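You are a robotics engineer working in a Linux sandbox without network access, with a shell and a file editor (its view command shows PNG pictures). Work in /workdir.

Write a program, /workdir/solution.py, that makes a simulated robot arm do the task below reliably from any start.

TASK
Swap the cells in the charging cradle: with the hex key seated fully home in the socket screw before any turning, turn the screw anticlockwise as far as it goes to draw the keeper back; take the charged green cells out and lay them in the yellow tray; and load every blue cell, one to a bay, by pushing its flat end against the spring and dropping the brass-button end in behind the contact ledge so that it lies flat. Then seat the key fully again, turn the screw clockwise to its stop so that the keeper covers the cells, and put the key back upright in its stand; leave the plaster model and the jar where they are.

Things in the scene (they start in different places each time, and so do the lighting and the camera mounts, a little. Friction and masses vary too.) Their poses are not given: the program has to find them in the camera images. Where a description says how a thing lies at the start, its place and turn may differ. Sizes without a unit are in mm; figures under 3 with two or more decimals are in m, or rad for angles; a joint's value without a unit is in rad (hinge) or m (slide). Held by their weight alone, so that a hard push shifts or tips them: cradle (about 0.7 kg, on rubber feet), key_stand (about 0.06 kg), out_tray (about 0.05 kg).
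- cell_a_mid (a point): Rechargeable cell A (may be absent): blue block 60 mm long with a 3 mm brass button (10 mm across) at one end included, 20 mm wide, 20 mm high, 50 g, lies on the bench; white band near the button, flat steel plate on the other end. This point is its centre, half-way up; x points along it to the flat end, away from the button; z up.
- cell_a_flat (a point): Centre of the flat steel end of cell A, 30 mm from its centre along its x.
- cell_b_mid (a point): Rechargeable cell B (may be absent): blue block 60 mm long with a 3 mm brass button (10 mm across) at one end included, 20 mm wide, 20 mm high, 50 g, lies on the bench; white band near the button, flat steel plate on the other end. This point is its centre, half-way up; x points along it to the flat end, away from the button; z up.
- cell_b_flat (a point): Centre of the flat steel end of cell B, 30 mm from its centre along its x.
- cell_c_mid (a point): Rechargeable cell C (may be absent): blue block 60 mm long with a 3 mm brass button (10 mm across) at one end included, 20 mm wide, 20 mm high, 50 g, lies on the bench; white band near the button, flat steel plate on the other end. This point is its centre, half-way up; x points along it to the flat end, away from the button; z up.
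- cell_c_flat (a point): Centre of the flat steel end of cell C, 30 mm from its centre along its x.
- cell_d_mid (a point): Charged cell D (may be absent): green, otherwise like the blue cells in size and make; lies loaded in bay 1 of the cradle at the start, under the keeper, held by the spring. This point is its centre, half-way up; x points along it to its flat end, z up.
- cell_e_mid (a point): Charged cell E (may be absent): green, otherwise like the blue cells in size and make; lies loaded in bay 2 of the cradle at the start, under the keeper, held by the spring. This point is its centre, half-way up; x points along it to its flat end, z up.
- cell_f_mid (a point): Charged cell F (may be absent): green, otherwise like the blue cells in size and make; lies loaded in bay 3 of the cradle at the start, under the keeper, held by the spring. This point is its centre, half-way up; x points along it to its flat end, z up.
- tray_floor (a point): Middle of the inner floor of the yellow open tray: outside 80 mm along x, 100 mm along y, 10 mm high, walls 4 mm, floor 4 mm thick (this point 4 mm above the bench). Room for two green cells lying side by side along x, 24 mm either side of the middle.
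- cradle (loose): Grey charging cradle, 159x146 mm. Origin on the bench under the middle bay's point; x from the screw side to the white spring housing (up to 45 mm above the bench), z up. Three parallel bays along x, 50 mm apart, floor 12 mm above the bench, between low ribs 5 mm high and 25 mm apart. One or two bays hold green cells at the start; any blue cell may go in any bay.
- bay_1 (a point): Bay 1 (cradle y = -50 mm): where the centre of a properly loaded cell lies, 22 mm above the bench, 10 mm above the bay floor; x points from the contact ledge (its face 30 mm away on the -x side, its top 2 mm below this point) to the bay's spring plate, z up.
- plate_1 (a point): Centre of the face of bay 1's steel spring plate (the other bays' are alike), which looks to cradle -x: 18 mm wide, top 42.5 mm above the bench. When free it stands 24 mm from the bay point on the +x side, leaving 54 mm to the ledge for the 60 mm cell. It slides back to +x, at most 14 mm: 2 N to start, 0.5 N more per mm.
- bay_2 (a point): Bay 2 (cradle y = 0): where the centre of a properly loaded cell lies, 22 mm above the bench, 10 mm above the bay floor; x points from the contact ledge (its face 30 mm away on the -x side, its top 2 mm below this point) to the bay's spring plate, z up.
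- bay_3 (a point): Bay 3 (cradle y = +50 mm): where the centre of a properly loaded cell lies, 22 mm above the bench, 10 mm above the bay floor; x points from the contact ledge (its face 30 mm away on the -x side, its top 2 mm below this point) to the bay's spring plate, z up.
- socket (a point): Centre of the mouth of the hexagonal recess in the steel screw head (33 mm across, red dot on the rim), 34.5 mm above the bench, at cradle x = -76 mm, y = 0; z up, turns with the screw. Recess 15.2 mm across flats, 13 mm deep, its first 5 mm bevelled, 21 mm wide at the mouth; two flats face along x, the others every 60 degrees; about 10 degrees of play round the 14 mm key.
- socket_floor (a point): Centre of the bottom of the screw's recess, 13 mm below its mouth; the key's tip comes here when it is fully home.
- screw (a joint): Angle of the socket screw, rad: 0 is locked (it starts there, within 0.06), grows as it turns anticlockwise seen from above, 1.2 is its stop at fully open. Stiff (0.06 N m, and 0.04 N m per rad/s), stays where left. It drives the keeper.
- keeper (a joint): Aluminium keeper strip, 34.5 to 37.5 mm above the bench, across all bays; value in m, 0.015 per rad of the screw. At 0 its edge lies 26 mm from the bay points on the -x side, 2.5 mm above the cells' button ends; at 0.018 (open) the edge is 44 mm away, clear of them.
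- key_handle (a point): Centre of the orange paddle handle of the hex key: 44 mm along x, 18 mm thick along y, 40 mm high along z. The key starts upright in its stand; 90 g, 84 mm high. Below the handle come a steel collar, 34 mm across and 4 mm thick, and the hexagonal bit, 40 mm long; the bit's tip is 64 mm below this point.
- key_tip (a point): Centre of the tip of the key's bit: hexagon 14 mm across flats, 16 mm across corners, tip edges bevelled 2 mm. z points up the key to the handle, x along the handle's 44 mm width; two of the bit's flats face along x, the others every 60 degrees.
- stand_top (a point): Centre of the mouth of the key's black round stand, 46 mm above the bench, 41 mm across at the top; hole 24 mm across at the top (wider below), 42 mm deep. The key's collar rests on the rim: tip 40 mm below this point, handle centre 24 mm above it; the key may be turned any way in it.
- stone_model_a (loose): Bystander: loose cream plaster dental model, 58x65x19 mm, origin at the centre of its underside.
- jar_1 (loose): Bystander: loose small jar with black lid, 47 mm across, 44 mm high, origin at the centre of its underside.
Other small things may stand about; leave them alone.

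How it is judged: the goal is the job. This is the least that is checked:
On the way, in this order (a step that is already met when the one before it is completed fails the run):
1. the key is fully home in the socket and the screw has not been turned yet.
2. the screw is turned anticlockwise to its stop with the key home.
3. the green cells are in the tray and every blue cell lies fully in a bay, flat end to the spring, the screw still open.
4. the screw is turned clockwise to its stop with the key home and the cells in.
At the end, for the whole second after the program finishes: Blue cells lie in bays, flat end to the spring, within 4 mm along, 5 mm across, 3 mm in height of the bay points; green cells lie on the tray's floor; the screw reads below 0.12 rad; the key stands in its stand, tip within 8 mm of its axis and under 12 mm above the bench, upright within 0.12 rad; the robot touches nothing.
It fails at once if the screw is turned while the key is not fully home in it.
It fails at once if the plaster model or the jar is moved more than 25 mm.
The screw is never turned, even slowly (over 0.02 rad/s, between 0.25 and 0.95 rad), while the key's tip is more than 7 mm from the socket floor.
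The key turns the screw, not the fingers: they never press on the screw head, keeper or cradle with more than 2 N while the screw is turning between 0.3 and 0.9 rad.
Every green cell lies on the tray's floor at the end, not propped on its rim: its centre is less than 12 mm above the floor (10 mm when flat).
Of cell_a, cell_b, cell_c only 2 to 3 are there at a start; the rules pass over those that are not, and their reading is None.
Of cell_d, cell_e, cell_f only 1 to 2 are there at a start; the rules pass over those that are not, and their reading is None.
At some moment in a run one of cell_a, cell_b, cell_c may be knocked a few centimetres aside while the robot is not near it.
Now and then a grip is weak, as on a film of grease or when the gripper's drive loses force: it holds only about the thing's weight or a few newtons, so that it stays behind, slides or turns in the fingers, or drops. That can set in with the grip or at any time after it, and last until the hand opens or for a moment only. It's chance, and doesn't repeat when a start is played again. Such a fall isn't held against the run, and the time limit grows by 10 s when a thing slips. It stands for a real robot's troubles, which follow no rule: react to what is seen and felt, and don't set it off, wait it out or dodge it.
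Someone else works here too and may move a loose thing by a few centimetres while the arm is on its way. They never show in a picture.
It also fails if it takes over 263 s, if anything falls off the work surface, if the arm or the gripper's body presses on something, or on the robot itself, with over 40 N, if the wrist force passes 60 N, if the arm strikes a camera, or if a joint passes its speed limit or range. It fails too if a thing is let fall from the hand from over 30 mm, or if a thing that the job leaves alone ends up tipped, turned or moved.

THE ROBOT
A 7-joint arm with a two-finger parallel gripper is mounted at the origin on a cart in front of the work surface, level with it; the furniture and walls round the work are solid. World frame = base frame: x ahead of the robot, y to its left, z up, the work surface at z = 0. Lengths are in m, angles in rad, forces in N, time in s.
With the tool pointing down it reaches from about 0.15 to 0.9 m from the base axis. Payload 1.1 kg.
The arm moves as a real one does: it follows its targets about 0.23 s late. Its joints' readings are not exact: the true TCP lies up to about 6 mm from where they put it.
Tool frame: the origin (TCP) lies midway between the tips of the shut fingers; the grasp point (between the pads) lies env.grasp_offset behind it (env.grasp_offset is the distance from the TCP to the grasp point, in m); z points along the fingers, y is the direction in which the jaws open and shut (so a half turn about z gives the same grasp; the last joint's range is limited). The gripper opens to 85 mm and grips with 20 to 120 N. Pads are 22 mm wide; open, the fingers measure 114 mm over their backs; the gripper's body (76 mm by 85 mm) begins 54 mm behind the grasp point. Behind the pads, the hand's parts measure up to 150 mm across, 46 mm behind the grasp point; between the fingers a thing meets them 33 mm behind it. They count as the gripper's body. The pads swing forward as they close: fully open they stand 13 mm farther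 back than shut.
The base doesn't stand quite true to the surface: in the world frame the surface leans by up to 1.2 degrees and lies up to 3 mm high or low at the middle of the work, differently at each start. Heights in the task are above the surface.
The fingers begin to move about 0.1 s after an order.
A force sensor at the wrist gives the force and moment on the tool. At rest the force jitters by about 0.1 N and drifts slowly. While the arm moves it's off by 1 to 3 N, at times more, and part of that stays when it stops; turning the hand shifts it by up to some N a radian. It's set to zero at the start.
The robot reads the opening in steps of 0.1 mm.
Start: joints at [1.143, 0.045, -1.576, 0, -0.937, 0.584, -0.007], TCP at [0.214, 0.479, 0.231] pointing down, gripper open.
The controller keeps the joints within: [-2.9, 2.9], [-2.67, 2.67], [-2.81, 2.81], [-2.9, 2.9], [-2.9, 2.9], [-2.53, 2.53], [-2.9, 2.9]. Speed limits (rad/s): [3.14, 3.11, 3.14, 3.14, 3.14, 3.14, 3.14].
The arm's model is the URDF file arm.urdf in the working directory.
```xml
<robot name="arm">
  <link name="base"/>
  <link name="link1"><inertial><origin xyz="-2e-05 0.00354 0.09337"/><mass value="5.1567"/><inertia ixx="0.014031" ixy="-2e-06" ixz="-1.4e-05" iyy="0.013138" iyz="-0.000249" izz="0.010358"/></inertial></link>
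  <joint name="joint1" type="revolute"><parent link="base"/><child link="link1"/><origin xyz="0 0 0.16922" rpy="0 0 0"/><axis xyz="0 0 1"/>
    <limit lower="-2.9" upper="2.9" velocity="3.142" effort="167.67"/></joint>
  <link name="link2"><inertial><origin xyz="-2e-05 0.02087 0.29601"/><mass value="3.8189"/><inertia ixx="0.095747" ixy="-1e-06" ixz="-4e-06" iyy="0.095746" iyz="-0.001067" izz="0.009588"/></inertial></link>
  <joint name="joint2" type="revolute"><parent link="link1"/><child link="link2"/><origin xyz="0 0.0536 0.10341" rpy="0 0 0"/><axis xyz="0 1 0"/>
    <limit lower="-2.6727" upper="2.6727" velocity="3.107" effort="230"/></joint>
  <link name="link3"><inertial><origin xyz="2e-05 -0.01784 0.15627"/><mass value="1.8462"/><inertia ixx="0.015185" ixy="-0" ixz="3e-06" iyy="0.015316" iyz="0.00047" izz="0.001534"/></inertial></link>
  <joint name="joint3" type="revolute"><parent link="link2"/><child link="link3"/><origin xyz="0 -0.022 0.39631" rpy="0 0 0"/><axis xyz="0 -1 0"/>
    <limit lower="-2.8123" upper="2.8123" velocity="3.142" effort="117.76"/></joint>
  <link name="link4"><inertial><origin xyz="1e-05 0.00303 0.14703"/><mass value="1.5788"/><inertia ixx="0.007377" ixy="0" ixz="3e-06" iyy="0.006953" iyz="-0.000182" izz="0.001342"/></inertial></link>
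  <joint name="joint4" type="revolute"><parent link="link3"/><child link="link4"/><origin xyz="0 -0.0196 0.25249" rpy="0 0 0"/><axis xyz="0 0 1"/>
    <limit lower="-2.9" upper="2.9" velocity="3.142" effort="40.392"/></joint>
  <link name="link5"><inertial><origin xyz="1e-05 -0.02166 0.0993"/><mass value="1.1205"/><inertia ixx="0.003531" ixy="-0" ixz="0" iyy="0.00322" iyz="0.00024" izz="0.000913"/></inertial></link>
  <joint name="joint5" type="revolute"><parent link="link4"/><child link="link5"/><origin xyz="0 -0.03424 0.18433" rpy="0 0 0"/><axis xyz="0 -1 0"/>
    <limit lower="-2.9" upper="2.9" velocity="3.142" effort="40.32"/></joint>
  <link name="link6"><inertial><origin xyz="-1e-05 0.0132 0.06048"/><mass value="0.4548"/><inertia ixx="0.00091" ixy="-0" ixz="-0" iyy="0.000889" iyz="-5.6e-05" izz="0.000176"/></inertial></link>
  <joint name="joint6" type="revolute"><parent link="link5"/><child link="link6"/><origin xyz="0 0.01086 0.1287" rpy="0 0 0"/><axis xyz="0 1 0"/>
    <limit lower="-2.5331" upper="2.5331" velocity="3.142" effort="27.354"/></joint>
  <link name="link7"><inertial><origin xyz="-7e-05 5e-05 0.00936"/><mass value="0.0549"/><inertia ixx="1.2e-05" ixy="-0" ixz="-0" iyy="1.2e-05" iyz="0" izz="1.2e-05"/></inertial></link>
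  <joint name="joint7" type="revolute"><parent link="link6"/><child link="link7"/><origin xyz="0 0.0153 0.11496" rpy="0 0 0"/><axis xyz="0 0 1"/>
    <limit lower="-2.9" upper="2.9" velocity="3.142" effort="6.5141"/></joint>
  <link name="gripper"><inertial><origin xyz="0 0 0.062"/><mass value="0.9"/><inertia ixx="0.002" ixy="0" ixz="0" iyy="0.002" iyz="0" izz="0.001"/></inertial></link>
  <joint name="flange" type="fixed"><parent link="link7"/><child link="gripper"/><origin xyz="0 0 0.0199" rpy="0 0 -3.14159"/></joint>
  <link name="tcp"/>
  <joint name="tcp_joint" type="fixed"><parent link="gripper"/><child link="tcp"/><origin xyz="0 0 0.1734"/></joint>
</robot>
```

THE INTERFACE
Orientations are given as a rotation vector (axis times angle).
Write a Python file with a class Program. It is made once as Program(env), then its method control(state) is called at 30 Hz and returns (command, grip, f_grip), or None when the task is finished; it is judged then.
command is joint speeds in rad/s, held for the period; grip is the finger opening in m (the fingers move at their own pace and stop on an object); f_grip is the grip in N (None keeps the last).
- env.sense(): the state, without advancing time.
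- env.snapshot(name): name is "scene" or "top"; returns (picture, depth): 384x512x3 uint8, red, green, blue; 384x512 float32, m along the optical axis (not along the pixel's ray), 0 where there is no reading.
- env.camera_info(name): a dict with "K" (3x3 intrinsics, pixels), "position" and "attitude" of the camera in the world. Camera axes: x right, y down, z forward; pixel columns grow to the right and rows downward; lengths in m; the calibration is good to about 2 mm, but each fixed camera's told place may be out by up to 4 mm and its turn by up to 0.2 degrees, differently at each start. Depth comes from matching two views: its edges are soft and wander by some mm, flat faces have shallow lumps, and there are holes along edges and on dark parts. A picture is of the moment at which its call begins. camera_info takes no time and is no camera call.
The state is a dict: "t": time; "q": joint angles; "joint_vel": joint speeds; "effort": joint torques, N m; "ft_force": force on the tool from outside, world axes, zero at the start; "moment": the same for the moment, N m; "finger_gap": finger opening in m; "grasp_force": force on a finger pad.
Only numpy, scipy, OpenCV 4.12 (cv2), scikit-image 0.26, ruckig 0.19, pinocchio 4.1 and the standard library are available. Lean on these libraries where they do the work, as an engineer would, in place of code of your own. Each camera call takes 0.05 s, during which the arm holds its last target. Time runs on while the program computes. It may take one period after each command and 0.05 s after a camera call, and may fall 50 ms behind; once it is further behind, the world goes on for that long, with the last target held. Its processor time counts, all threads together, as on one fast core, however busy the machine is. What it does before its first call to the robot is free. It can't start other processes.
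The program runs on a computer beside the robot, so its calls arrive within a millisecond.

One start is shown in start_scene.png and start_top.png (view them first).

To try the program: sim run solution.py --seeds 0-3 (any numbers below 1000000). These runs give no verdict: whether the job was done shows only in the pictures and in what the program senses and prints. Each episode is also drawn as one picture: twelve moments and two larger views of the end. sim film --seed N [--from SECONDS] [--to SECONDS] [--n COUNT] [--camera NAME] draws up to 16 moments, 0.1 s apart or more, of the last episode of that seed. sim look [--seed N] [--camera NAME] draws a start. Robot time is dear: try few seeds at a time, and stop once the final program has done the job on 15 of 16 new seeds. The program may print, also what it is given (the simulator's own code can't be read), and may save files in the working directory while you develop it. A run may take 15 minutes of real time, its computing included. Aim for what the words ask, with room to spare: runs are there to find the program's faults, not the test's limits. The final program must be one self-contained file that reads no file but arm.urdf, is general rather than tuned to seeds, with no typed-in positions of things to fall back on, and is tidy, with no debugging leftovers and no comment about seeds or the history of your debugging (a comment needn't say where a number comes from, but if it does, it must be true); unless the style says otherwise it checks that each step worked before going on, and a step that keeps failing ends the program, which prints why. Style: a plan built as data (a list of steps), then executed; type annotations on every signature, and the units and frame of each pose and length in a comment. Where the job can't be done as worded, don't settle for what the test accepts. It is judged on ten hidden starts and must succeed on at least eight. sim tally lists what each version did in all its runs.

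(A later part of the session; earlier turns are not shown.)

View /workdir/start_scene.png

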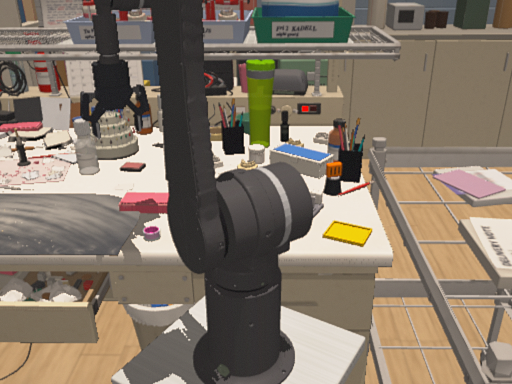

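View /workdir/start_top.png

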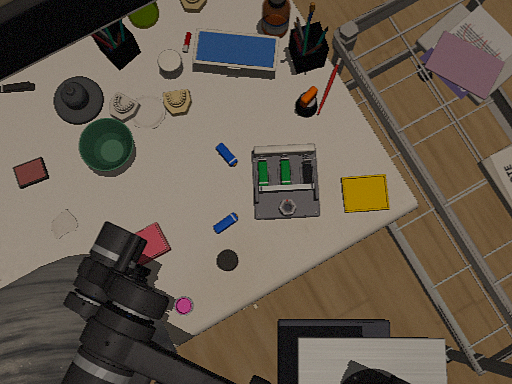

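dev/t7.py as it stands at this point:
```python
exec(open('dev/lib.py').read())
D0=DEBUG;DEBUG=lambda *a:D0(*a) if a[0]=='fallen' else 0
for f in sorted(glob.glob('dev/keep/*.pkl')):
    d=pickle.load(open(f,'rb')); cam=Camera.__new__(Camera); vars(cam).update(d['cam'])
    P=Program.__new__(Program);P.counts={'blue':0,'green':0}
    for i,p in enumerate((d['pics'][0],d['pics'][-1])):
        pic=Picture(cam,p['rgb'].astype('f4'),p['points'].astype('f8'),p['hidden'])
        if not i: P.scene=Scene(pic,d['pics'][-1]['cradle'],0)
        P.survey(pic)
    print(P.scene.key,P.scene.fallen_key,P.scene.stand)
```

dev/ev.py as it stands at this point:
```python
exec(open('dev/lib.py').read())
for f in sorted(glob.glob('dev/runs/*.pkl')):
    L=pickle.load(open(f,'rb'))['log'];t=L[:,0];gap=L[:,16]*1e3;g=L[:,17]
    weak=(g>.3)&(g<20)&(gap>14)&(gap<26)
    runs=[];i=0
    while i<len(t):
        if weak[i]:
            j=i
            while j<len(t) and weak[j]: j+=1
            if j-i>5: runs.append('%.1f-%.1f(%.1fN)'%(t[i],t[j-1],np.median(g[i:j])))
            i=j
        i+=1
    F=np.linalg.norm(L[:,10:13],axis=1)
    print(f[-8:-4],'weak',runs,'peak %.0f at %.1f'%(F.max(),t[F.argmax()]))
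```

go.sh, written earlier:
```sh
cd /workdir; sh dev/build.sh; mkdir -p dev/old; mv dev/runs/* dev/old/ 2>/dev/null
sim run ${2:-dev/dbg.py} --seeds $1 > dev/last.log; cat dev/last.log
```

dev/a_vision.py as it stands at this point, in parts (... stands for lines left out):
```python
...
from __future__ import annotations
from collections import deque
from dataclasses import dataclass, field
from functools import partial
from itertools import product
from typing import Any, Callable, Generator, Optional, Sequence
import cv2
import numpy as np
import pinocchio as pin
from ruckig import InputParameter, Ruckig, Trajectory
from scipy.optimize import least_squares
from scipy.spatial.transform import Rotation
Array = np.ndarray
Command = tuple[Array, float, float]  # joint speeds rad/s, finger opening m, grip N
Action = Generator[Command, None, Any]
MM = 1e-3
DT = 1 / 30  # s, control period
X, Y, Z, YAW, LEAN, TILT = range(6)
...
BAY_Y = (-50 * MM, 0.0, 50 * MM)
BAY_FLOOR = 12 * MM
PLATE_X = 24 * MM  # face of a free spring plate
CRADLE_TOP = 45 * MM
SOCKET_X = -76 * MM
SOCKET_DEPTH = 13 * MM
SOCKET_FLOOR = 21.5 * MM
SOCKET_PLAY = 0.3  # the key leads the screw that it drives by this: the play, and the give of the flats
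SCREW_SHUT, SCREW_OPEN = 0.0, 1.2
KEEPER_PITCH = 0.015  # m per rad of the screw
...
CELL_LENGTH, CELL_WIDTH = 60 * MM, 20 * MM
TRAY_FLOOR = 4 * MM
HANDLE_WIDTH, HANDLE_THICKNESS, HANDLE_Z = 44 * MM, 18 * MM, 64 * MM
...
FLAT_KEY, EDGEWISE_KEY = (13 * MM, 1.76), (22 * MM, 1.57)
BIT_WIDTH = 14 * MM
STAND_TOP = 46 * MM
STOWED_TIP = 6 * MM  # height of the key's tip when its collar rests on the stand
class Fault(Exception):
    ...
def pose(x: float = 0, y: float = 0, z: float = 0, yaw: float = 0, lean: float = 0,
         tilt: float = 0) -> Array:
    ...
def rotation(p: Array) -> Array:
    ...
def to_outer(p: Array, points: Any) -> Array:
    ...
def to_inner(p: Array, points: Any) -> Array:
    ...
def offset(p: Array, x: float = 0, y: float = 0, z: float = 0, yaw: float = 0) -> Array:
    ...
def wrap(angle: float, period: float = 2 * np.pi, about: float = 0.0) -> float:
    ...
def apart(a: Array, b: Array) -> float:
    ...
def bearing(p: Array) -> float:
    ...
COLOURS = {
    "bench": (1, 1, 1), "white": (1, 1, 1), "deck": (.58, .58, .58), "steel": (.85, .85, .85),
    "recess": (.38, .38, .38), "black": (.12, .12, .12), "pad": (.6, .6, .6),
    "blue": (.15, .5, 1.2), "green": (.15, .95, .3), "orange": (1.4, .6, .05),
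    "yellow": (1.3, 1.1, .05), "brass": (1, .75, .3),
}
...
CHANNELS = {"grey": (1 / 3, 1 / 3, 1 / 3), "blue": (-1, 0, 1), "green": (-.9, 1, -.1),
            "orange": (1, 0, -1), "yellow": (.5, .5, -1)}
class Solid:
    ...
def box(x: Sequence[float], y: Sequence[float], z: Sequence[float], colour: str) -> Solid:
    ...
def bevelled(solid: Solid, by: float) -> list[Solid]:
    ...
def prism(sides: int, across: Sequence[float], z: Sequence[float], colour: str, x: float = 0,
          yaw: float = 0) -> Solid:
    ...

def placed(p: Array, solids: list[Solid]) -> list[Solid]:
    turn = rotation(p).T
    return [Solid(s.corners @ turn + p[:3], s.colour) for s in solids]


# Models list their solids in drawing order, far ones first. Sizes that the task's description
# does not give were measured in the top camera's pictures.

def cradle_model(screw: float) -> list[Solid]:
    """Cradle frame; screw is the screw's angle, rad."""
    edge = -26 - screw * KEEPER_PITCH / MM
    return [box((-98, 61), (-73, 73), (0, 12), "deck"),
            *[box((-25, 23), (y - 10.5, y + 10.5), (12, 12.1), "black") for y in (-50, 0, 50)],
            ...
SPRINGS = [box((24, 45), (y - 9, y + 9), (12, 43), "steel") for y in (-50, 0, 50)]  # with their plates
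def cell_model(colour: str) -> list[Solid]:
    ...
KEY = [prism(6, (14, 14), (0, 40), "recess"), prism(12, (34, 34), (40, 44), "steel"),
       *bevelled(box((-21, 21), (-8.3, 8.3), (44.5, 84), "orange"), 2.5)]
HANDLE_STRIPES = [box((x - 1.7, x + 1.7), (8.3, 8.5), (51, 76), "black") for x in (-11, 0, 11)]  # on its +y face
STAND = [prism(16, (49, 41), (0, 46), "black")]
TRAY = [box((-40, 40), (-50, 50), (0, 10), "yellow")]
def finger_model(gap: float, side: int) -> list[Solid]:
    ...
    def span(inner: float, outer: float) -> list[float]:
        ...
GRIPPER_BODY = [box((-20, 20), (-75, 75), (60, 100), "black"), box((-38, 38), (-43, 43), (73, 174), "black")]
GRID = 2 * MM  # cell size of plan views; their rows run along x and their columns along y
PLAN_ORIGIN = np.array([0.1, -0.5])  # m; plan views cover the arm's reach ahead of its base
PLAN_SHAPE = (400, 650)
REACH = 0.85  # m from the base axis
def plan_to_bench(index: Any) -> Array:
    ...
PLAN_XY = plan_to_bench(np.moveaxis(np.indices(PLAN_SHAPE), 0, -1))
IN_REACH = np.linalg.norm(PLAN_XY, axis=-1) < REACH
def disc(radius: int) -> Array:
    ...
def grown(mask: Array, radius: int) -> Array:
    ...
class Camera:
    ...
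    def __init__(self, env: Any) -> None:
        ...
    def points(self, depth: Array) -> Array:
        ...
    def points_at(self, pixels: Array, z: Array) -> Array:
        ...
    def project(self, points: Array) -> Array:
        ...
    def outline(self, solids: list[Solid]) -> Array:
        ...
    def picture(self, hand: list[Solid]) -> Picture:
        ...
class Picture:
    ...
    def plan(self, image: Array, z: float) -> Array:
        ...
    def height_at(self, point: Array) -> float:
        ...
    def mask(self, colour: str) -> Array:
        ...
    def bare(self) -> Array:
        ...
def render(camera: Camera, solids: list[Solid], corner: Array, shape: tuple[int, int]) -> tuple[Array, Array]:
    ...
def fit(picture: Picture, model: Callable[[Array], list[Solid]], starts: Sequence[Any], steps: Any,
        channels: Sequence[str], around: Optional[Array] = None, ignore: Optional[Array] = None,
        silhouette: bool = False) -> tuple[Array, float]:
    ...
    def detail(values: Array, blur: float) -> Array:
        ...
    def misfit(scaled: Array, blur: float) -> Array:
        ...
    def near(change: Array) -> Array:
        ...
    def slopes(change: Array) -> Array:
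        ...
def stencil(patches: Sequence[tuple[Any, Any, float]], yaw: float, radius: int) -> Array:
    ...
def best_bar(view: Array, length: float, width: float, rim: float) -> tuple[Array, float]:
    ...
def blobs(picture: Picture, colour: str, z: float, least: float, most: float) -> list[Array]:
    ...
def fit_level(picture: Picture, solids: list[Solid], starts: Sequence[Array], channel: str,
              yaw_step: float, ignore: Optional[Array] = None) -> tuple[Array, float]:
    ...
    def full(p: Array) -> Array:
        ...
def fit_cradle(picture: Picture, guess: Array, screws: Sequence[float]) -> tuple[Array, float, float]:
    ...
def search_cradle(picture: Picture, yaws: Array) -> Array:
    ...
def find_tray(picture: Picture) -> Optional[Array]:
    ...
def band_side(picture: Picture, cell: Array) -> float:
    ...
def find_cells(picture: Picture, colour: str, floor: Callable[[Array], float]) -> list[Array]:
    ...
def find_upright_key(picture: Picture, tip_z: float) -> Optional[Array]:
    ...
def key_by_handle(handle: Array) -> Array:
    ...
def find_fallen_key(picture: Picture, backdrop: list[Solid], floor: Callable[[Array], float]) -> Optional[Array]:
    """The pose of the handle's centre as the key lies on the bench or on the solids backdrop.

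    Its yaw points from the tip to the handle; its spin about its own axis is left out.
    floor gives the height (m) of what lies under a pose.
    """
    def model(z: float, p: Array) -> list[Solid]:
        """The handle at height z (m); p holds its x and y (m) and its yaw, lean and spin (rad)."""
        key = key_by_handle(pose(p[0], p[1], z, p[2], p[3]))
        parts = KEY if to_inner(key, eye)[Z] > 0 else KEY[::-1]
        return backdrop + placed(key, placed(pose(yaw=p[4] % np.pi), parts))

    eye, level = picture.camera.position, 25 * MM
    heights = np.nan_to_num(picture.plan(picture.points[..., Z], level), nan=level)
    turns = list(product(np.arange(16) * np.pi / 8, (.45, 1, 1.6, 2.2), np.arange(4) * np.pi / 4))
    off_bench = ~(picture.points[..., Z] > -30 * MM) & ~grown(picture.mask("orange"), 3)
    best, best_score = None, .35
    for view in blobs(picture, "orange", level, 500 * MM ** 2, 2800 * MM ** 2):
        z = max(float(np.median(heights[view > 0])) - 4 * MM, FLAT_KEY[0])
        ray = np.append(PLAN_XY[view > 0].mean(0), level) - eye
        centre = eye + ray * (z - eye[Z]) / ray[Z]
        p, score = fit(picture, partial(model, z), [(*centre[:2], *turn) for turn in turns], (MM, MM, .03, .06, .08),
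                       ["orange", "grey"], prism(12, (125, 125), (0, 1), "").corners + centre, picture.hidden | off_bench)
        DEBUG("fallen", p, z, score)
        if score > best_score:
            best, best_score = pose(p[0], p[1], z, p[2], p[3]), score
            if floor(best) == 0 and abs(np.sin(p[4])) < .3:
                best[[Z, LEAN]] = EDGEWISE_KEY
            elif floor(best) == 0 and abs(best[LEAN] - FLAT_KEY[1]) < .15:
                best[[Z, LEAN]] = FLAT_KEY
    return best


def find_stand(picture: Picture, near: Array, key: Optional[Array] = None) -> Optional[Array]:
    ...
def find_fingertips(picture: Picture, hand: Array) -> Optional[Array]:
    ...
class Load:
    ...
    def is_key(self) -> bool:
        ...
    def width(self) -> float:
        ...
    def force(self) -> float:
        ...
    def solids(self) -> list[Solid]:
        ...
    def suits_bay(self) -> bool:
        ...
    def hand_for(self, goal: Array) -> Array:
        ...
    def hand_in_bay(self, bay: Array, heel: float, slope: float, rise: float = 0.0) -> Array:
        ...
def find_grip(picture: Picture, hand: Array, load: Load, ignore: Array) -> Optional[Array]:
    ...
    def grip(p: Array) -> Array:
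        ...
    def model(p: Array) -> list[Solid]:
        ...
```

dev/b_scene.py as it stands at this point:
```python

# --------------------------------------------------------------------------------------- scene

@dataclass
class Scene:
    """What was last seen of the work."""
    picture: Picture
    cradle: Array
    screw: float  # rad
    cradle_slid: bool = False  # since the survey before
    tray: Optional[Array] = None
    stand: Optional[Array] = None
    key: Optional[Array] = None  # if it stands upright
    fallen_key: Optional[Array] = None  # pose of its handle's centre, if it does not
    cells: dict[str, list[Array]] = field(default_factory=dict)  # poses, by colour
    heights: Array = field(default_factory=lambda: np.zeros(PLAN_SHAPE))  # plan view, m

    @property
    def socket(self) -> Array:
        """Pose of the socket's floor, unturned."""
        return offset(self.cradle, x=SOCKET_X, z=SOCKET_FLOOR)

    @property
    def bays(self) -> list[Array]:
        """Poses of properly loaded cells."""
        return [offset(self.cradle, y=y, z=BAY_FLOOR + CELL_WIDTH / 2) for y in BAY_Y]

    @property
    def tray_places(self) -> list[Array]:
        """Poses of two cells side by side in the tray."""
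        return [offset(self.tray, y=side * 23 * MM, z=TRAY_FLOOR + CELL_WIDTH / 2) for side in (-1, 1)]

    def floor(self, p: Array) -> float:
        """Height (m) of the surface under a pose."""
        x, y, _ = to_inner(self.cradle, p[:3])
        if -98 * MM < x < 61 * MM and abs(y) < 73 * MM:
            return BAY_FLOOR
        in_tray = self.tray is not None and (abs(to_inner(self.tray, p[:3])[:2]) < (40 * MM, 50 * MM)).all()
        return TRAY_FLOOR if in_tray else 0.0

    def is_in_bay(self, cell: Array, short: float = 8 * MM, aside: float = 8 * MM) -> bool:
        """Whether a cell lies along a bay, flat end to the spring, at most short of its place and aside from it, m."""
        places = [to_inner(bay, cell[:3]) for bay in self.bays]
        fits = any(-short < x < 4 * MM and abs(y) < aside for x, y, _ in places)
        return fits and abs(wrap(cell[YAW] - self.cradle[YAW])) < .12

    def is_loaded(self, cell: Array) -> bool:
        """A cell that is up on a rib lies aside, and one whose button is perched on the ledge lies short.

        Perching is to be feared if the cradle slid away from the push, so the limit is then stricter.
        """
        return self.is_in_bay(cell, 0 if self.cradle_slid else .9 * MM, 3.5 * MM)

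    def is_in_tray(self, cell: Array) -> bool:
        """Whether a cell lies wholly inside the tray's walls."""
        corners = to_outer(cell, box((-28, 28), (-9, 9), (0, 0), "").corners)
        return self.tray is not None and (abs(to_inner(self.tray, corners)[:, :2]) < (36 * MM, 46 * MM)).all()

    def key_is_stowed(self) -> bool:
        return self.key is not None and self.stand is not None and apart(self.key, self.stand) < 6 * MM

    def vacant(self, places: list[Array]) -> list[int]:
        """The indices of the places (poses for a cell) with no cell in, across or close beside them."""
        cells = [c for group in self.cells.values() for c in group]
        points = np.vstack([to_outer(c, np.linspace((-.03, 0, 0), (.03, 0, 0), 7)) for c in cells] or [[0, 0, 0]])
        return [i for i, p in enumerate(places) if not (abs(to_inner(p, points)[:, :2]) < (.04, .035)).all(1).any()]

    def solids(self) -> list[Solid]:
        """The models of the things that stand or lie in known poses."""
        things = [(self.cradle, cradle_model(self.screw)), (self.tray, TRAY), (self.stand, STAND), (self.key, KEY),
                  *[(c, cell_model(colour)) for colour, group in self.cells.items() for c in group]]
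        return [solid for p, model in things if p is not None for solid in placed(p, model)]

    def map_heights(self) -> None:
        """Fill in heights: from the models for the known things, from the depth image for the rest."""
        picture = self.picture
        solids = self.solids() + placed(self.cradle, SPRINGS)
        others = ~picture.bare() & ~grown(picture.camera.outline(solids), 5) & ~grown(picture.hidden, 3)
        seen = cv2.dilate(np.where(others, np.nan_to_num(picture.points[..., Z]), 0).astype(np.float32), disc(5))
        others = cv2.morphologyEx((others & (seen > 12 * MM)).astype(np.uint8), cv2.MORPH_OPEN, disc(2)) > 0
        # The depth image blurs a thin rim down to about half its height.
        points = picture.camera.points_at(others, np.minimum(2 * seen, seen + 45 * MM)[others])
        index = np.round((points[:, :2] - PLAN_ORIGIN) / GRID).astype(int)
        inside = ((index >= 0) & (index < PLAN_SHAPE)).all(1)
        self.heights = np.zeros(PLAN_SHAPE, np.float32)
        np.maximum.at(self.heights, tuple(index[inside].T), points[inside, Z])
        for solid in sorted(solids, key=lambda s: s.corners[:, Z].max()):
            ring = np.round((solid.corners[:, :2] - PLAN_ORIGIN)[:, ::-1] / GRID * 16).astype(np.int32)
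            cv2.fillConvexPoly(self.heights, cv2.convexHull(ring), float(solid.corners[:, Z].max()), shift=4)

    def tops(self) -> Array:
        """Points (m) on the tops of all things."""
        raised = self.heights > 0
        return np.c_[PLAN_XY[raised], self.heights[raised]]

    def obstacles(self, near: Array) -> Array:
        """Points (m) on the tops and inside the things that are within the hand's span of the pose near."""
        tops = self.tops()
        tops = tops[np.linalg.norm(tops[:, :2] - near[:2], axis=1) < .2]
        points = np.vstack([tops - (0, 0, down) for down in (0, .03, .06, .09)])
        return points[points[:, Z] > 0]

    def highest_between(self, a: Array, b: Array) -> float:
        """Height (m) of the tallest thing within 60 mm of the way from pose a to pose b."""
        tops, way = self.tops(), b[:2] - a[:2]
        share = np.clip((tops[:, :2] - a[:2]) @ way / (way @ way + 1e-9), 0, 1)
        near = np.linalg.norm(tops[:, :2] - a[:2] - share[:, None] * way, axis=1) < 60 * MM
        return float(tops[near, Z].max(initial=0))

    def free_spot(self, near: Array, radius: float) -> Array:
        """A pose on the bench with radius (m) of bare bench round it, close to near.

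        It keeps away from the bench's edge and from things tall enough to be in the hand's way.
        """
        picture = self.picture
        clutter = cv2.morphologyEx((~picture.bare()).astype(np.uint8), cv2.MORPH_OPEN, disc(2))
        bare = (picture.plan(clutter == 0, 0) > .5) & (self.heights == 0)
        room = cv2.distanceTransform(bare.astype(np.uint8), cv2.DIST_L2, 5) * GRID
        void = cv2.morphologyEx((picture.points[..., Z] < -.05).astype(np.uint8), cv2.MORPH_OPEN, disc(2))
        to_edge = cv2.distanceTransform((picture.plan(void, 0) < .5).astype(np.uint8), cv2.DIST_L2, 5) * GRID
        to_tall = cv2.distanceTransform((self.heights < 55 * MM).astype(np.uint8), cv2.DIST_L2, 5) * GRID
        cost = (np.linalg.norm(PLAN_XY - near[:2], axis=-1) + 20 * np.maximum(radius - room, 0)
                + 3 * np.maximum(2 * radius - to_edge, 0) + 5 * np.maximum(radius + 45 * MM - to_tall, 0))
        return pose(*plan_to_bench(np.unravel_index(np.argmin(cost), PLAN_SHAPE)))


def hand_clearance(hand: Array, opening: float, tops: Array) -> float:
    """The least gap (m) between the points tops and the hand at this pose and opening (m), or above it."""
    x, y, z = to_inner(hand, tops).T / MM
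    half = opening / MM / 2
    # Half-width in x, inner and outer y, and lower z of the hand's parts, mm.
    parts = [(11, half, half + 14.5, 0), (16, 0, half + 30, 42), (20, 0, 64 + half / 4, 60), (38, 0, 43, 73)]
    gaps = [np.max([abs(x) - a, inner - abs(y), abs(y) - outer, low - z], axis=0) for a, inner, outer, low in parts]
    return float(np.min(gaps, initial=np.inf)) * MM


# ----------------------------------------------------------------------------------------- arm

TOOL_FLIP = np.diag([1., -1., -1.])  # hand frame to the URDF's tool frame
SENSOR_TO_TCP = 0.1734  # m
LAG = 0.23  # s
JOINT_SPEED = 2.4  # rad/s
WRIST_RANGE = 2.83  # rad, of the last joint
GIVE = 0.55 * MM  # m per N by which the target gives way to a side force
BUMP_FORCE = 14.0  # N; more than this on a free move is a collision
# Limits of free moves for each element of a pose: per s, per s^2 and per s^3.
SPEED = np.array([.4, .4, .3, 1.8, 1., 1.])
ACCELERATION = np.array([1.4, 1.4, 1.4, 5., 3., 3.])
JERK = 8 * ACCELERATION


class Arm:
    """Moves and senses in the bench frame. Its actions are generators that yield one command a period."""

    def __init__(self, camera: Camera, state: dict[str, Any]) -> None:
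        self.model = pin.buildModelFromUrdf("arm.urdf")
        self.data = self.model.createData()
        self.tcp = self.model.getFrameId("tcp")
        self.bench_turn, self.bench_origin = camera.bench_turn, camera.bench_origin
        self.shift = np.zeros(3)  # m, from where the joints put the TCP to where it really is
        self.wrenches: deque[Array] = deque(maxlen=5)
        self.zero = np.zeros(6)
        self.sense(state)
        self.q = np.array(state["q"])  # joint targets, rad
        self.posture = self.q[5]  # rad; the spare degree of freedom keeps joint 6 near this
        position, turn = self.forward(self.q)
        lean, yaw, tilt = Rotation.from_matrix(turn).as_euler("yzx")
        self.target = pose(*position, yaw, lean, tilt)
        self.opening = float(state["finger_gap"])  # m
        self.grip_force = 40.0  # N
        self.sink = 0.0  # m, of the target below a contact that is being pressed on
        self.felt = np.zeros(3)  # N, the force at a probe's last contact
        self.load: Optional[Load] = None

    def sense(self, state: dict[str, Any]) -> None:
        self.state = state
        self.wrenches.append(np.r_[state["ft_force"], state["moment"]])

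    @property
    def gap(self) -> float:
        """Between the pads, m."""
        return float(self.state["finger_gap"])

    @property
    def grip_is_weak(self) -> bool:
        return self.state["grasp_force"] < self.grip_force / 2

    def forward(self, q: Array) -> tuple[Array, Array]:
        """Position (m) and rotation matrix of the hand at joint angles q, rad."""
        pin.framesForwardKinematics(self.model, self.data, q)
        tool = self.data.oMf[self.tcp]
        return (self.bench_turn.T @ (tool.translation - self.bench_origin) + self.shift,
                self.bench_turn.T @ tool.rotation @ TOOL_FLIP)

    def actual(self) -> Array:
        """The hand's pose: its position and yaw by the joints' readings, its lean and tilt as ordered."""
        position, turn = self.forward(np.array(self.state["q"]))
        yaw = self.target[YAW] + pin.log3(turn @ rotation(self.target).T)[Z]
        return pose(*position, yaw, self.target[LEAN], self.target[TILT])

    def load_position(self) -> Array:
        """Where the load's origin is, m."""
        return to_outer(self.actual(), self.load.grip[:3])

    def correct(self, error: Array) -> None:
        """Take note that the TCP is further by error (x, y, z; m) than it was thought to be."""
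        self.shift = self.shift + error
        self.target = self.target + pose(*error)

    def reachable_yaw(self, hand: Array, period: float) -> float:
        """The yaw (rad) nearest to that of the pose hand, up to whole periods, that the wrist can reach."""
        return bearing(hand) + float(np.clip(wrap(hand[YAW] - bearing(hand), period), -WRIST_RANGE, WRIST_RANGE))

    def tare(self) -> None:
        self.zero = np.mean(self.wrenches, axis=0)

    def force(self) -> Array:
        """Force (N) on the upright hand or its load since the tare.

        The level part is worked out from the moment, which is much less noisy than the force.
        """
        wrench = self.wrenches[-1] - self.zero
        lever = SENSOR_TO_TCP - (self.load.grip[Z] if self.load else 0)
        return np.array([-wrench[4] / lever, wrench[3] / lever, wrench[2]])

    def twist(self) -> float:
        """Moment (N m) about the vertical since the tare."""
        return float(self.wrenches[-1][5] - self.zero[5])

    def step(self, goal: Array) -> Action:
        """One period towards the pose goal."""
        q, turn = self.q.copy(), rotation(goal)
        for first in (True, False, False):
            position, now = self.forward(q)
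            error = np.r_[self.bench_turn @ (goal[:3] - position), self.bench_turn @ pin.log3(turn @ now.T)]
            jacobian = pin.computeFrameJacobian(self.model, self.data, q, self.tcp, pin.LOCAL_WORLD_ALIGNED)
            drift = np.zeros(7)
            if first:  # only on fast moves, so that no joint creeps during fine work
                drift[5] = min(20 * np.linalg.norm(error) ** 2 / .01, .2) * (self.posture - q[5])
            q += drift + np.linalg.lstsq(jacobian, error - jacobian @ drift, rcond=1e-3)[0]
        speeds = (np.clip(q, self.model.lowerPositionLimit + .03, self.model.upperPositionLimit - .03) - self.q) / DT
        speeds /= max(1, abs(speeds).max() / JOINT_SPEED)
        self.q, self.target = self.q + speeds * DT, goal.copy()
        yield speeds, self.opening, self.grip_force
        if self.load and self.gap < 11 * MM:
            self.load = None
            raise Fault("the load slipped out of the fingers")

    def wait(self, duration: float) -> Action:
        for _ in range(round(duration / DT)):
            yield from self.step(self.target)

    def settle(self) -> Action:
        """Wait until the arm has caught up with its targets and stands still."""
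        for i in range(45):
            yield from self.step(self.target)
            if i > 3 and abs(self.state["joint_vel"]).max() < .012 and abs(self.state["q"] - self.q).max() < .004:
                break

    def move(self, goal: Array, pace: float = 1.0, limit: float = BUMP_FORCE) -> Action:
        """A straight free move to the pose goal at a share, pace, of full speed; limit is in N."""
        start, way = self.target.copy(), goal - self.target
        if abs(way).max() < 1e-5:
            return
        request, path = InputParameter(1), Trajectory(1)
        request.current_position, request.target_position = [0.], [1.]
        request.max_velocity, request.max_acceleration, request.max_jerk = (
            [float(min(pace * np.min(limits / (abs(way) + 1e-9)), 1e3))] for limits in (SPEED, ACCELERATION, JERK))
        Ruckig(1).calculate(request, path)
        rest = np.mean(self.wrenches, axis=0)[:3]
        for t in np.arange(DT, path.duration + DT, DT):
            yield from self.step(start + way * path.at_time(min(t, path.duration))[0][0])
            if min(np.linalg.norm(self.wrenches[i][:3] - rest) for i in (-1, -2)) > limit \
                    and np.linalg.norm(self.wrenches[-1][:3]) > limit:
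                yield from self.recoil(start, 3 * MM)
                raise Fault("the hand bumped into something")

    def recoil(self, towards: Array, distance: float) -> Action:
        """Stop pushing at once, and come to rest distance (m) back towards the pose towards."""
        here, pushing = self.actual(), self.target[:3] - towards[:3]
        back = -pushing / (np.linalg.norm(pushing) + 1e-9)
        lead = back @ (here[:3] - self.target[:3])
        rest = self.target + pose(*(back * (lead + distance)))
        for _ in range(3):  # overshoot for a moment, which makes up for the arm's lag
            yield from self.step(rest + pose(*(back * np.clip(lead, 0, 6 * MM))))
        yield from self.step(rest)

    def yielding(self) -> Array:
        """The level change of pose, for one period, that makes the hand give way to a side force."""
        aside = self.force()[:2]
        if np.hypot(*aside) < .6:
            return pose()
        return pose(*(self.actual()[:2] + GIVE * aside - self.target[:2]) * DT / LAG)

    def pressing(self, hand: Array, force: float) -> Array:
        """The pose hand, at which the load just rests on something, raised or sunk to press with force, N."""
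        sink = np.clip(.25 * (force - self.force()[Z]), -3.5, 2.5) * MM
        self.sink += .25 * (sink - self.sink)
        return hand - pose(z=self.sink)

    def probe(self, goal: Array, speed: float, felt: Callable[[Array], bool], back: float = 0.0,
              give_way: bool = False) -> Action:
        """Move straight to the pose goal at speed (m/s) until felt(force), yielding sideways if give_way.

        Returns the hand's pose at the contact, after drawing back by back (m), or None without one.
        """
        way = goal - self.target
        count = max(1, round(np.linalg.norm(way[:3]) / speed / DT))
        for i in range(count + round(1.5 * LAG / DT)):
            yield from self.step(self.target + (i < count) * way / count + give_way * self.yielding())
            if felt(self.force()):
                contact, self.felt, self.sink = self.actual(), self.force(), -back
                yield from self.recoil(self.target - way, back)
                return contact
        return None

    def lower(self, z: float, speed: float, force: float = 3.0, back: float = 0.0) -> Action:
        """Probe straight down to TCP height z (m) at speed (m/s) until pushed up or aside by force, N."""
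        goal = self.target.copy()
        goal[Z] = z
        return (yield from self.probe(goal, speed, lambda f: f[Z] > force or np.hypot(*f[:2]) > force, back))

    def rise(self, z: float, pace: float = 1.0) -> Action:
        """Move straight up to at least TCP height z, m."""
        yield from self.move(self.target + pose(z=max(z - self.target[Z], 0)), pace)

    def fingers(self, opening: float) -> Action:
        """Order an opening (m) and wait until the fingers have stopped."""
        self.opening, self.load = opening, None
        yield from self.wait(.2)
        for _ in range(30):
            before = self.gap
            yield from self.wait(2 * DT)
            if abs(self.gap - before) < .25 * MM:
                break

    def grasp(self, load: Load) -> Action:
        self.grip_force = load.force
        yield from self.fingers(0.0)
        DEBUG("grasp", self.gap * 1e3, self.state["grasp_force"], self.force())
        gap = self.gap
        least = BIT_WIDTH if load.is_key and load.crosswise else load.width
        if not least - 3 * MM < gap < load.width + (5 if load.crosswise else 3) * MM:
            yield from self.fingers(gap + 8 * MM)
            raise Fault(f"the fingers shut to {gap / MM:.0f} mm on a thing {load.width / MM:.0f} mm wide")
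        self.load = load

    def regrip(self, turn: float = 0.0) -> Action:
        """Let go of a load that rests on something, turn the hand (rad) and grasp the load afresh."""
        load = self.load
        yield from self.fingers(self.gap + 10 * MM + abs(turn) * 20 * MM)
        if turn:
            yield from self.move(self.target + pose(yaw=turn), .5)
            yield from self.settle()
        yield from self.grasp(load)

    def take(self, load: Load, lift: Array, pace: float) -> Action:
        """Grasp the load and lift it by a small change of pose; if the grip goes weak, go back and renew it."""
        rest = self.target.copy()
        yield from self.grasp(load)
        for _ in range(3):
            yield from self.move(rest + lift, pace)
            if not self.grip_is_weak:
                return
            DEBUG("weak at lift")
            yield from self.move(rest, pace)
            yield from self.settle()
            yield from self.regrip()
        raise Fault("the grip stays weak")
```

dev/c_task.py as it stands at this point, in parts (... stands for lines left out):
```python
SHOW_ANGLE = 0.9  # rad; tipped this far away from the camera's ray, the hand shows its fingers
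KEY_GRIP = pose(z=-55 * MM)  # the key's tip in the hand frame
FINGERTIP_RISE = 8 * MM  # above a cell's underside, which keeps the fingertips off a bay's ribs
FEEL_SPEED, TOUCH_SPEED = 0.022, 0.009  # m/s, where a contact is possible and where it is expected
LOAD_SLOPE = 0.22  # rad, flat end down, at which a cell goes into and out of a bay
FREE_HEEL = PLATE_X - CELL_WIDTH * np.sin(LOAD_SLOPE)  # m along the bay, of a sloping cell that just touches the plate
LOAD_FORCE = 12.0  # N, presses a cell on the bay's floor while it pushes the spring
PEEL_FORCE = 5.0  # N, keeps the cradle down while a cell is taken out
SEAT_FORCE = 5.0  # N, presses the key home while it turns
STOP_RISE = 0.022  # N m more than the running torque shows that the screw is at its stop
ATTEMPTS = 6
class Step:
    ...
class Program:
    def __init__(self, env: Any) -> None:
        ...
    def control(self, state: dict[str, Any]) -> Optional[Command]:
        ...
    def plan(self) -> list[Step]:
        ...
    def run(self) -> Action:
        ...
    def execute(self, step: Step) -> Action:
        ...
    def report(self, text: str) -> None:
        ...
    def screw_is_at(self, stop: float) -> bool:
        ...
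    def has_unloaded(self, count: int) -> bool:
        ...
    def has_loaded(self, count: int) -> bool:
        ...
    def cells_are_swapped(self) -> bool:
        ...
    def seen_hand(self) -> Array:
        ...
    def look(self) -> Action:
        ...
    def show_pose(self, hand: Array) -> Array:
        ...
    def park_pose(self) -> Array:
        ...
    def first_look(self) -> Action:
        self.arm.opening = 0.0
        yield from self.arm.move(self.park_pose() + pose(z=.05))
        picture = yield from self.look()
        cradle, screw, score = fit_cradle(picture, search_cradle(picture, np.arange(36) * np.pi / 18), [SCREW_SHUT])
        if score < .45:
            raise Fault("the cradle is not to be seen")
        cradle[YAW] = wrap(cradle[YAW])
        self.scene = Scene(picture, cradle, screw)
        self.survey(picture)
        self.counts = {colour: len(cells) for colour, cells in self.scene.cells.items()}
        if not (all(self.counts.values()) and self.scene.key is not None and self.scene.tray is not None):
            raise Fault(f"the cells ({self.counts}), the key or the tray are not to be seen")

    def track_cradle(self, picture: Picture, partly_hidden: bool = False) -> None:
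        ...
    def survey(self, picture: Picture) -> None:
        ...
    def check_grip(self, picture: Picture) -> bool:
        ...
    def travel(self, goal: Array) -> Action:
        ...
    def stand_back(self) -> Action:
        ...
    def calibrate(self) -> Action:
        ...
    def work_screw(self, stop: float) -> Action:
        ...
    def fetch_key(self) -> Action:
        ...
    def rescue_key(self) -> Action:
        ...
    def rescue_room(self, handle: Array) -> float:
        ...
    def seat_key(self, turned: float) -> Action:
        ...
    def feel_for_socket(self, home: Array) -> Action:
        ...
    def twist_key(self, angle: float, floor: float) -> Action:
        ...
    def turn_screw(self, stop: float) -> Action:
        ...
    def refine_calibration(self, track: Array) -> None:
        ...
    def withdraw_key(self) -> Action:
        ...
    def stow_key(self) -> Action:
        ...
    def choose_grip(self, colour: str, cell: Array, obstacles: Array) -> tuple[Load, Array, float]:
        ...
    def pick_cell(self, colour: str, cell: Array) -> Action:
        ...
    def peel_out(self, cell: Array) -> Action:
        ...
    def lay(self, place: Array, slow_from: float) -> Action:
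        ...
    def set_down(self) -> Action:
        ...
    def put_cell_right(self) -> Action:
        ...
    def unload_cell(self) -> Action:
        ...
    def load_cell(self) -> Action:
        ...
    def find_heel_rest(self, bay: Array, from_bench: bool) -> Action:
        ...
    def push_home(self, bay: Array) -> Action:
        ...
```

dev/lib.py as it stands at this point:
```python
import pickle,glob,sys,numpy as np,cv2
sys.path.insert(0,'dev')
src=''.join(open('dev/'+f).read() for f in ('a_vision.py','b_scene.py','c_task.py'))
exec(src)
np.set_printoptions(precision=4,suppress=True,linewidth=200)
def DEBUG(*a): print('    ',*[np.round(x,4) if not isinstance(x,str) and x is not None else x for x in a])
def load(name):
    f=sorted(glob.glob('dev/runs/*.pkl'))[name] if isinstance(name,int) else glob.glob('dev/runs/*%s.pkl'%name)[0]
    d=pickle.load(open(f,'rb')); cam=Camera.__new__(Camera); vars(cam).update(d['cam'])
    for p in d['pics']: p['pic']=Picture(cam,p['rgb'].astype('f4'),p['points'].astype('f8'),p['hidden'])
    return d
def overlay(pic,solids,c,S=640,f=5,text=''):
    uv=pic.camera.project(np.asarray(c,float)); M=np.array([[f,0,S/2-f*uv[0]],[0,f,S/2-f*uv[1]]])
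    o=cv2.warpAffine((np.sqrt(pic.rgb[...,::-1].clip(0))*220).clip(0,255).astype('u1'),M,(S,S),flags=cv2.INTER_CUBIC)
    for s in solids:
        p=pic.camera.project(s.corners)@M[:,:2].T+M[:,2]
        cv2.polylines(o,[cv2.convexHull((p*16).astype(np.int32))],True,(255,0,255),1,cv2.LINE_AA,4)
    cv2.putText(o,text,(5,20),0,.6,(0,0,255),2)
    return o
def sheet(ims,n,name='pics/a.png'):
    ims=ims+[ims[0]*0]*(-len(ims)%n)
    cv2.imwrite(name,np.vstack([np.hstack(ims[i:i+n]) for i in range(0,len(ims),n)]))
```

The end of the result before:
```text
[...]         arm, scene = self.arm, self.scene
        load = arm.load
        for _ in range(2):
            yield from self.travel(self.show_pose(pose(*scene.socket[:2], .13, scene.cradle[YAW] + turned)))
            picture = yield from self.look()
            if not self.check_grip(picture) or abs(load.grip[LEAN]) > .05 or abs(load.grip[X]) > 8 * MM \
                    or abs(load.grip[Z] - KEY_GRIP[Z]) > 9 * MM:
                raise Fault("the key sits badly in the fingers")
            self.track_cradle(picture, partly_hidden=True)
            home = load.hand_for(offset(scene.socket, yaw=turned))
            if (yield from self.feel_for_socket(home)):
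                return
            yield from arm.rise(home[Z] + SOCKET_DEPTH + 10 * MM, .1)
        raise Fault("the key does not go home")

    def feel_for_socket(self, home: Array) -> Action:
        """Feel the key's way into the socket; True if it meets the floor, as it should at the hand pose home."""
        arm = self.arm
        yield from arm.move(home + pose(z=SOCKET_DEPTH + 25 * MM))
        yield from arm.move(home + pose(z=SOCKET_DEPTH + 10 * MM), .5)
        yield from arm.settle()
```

```bash
cd /workdir && python - <<'E'
exec(open('dev/ed.py').read())
edit('dev/a_vision.py',[
("    turns = list(product(np.arange(16) * np.pi / 8, (.45, 1, 1.6, 2.2), np.arange(4) * np.pi / 4))\n",""),
("        p, score = fit(picture, partial(model, z)","        leans = [lean for lean in (.45, 1, 1.6, 2.2) if HANDLE_Z * np.cos(lean) < z + 15 * MM]  # tip above the bench\n        turns = product(np.arange(16) * np.pi / 8, leans, np.arange(4) * np.pi / 4)\n        p, score = fit(picture, partial(model, z)"),
("does not give were measured in the top camera's pictures.","does not give are estimates."),
])
edit('dev/b_scene.py',[
("        solids = self.solids() + placed(self.cradle, SPRINGS)\n","""        solids = self.solids() + placed(self.cradle, SPRINGS)
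        if self.fallen_key is not None:
            solids += placed(key_by_handle(self.fallen_key), placed(pose(yaw=np.pi / 2), KEY))
"""),
])
edit('dev/c_task.py',[
("""        if not (all(self.counts.values()) and self.scene.key is not None and self.scene.tray is not None):
            raise Fault(f"the cells ({self.counts}), the key or the tray are not to be seen")
""","""        if not (all(self.counts.values()) and self.scene.key_is_stowed() and self.scene.tray is not None):
            raise Fault(f"the cells ({self.counts}), the key in its stand or the tray are not to be seen")
"""),
("        arm.load.crosswise = arm.gap","        scene.fallen_key = None\n        arm.load.crosswise = arm.gap"),
])
E
cat > dev/clean.py <<'E'
import ast
src=''.join(open('dev/'+f).read() for f in ('a_vision.py','b_scene.py','c_task.py'))
drop=set()
for n in ast.walk(ast.parse(src)):
    if isinstance(n,ast.Expr) and isinstance(n.value,ast.Call) and getattr(n.value.func,'id','')=='DEBUG': drop|=set(range(n.lineno,n.end_lineno+1))
out=''.join(l for i,l in enumerate(src.splitlines(True),1) if i not in drop)
open('solution.py','w').write(out)
t=ast.parse(out)
for n in ast.walk(t):
    if isinstance(n,ast.FunctionDef):
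        if n.returns is None or any(a.annotation is None and a.arg!='self' for a in n.args.args): print('annot',n.name)
        st={x.id for x in ast.walk(n) if isinstance(x,ast.Name) and isinstance(x.ctx,ast.Store)}|{a.arg for a in n.args.args}
        ld={x.id for x in ast.walk(n) if isinstance(x,ast.Name) and isinstance(x.ctx,ast.Load)}
        if st-ld-{'_','self'}: print('unused local',n.name,st-ld-{'_','self'})
import re
names={n.name for n in ast.walk(t) if isinstance(n,(ast.FunctionDef,ast.ClassDef))}|{x.id for n in t.body if isinstance(n,ast.Assign) for g in n.targets for x in ast.walk(g) if isinstance(x,ast.Name)}|{(a.asname or a.name) for n in t.body if isinstance(n,(ast.Import,ast.ImportFrom)) for a in n.names}
print('once',[n for n in names if len(re.findall(r'\b'+n+r'\b',out))<2])
print('long',[i for i,l in enumerate(out.splitlines(),1) if len(l)>120],len(out.splitlines()),'DEBUG' in out)
E
python dev/t7.py; python dev/clean.py; sh dev/go.sh 30-33 | grep -v drawn; python dev/ev.py
```

```text
     fallen [0.4466 0.212  4.6192 2.2849 1.5658] 0.0212 0.76
None [0.4466 0.212  0.0212 4.6192 2.2849 0.    ] [0.6478 0.1695 0.     0.     0.     0.    ]
     fallen [0.4966 0.1613 3.702  1.6175 0.5392] 0.0375 0.7969
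None [0.4966 0.1613 0.0375 3.702  1.6175 0.    ] [0.6331 0.2064 0.     0.     0.     0.    ]
     fallen [ 0.5366  0.1076  2.7385  2.1369 -0.0208] 0.0227 0.725
None [0.5366 0.1076 0.022  2.7385 1.57   0.    ] [0.6417 0.1246 0.     0.     0.     0.    ]
     fallen [0.5541 0.1088 1.6716 1.2221 0.0467] 0.0298 0.8663
None [0.5541 0.1088 0.022  1.6716 1.57   0.    ] [0.6042 0.0745 0.     0.     0.     0.    ]
     fallen [0.6412 0.0555 0.7137 1.5741 0.0669] 0.0302 0.5474
None [0.6412 0.0555 0.022  0.7137 1.57   0.    ] [0.6037 0.074  0.     0.     0.     0.    ]
     fallen [0.4289 0.16   4.7066 1.0144 0.0027] 0.1312 0.7037
None [0.4289 0.16   0.1312 4.7066 1.0144 0.    ] [0.6809 0.1818 0.     0.     0.     0.    ]
[0.4986 0.3945 0.006  1.9593 0.     0.    ] None [0.6485 0.1694 0.     0.     0.     0.    ]
     fallen [0.3571 0.2286 3.4412 1.7145 2.3   ] 0.0156 0.5859
None [0.3571 0.2286 0.013  3.4412 1.76   0.    ] [0.6363 0.2413 0.     0.     0.     0.    ]
once ['annotations', 'Program']
long [569] 1745 False
seed 30: ran (179.34 s, 8.12 s of it while the program computed)
  peaks (forces smoothed over 0.04 s; joint_speed as a share of its limit): {'wrist_N': 24.82, 'joint_speed': 0.73}
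  printed:
    dev/runs/1799228834049
       1.6 s  match the arm to the camera
      13.7 s  open the keeper
      49.4 s  lay green cell 1 in the tray
      66.6 s  lay green cell 2 in the tray
      82.6 s  load blue cell 1
     103.6 s  load blue cell 2
     125.3 s  shut the keeper
     128.4 s    the key is no longer to be seen
     131.0 s  shut the keeper
     134.0 s    the key is no longer to be seen
     136.6 s  shut the keeper
     139.7 s    the key is no longer to be seen
     142.3 s  shut the keeper
     177.2 s  finished
seed 31: ran (201.6 s, 8.38 s of it while the program computed)
  peaks (forces smoothed over 0.04 s; joint_speed as a share of its limit): {'wrist_N': 25.12, 'joint_speed': 0.73}; upsets: ['out_tray was moved 18 mm at 15.4 s', 'cell_c knocked at 37.5 s']
  printed:
    dev/runs/1799228834816
       1.5 s  match the arm to the camera
      13.3 s  open the keeper
      47.7 s  lay green cell 1 in the tray
      62.9 s  lay green cell 2 in the tray
      78.1 s  load blue cell 1
     100.5 s  load blue cell 2
     123.0 s  load blue cell 3
     132.0 s    the grip is too weak to push the spring back
     141.2 s  load blue cell 3
     162.5 s  shut the keeper
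     199.4 s  finished
seed 32: stopped at 21.29 s: the force at the wrist passed 60 N (21.29 s, 1.41 s of it while the program computed)
  peaks (forces smoothed over 0.04 s; joint_speed as a share of its limit): {'wrist_N': 60.87, 'joint_speed': 0.49}
  printed:
    dev/runs/1799228834349
       1.6 s  match the arm to the camera
      12.7 s  open the keeper
seed 33: ran (213.98 s, 8.63 s of it while the program computed)
  peaks (forces smoothed over 0.04 s; joint_speed as a share of its limit): {'wrist_N': 26.69, 'joint_speed': 0.73}; upsets: ['out_tray was moved 18 mm at 16.0 s', 'cell_a knocked at 59.2 s']
  printed:
    dev/runs/1799228834689
       1.6 s  match the arm to the camera
      13.8 s  open the keeper
      48.6 s  lay green cell 1 in the tray
      58.4 s    the cell does not come free of the cradle
      61.2 s  lay green cell 1 in the tray
      78.6 s  lay green cell 2 in the tray
      94.5 s  load blue cell 1
     102.7 s    the grip is too weak to push the spring back
     110.8 s  load blue cell 1
     131.6 s  load blue cell 2
     153.9 s  load blue cell 3
     176.7 s  shut the keeper
     211.7 s  finished
4 run
4049 weak [] peak 25 at 98.4
4689 weak ['102.4-107.8(16.6N)'] peak 27 at 58.2
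4816 weak ['129.3-138.1(13.3N)', '170.6-171.9(6.2N)'] peak 25 at 118.4
```

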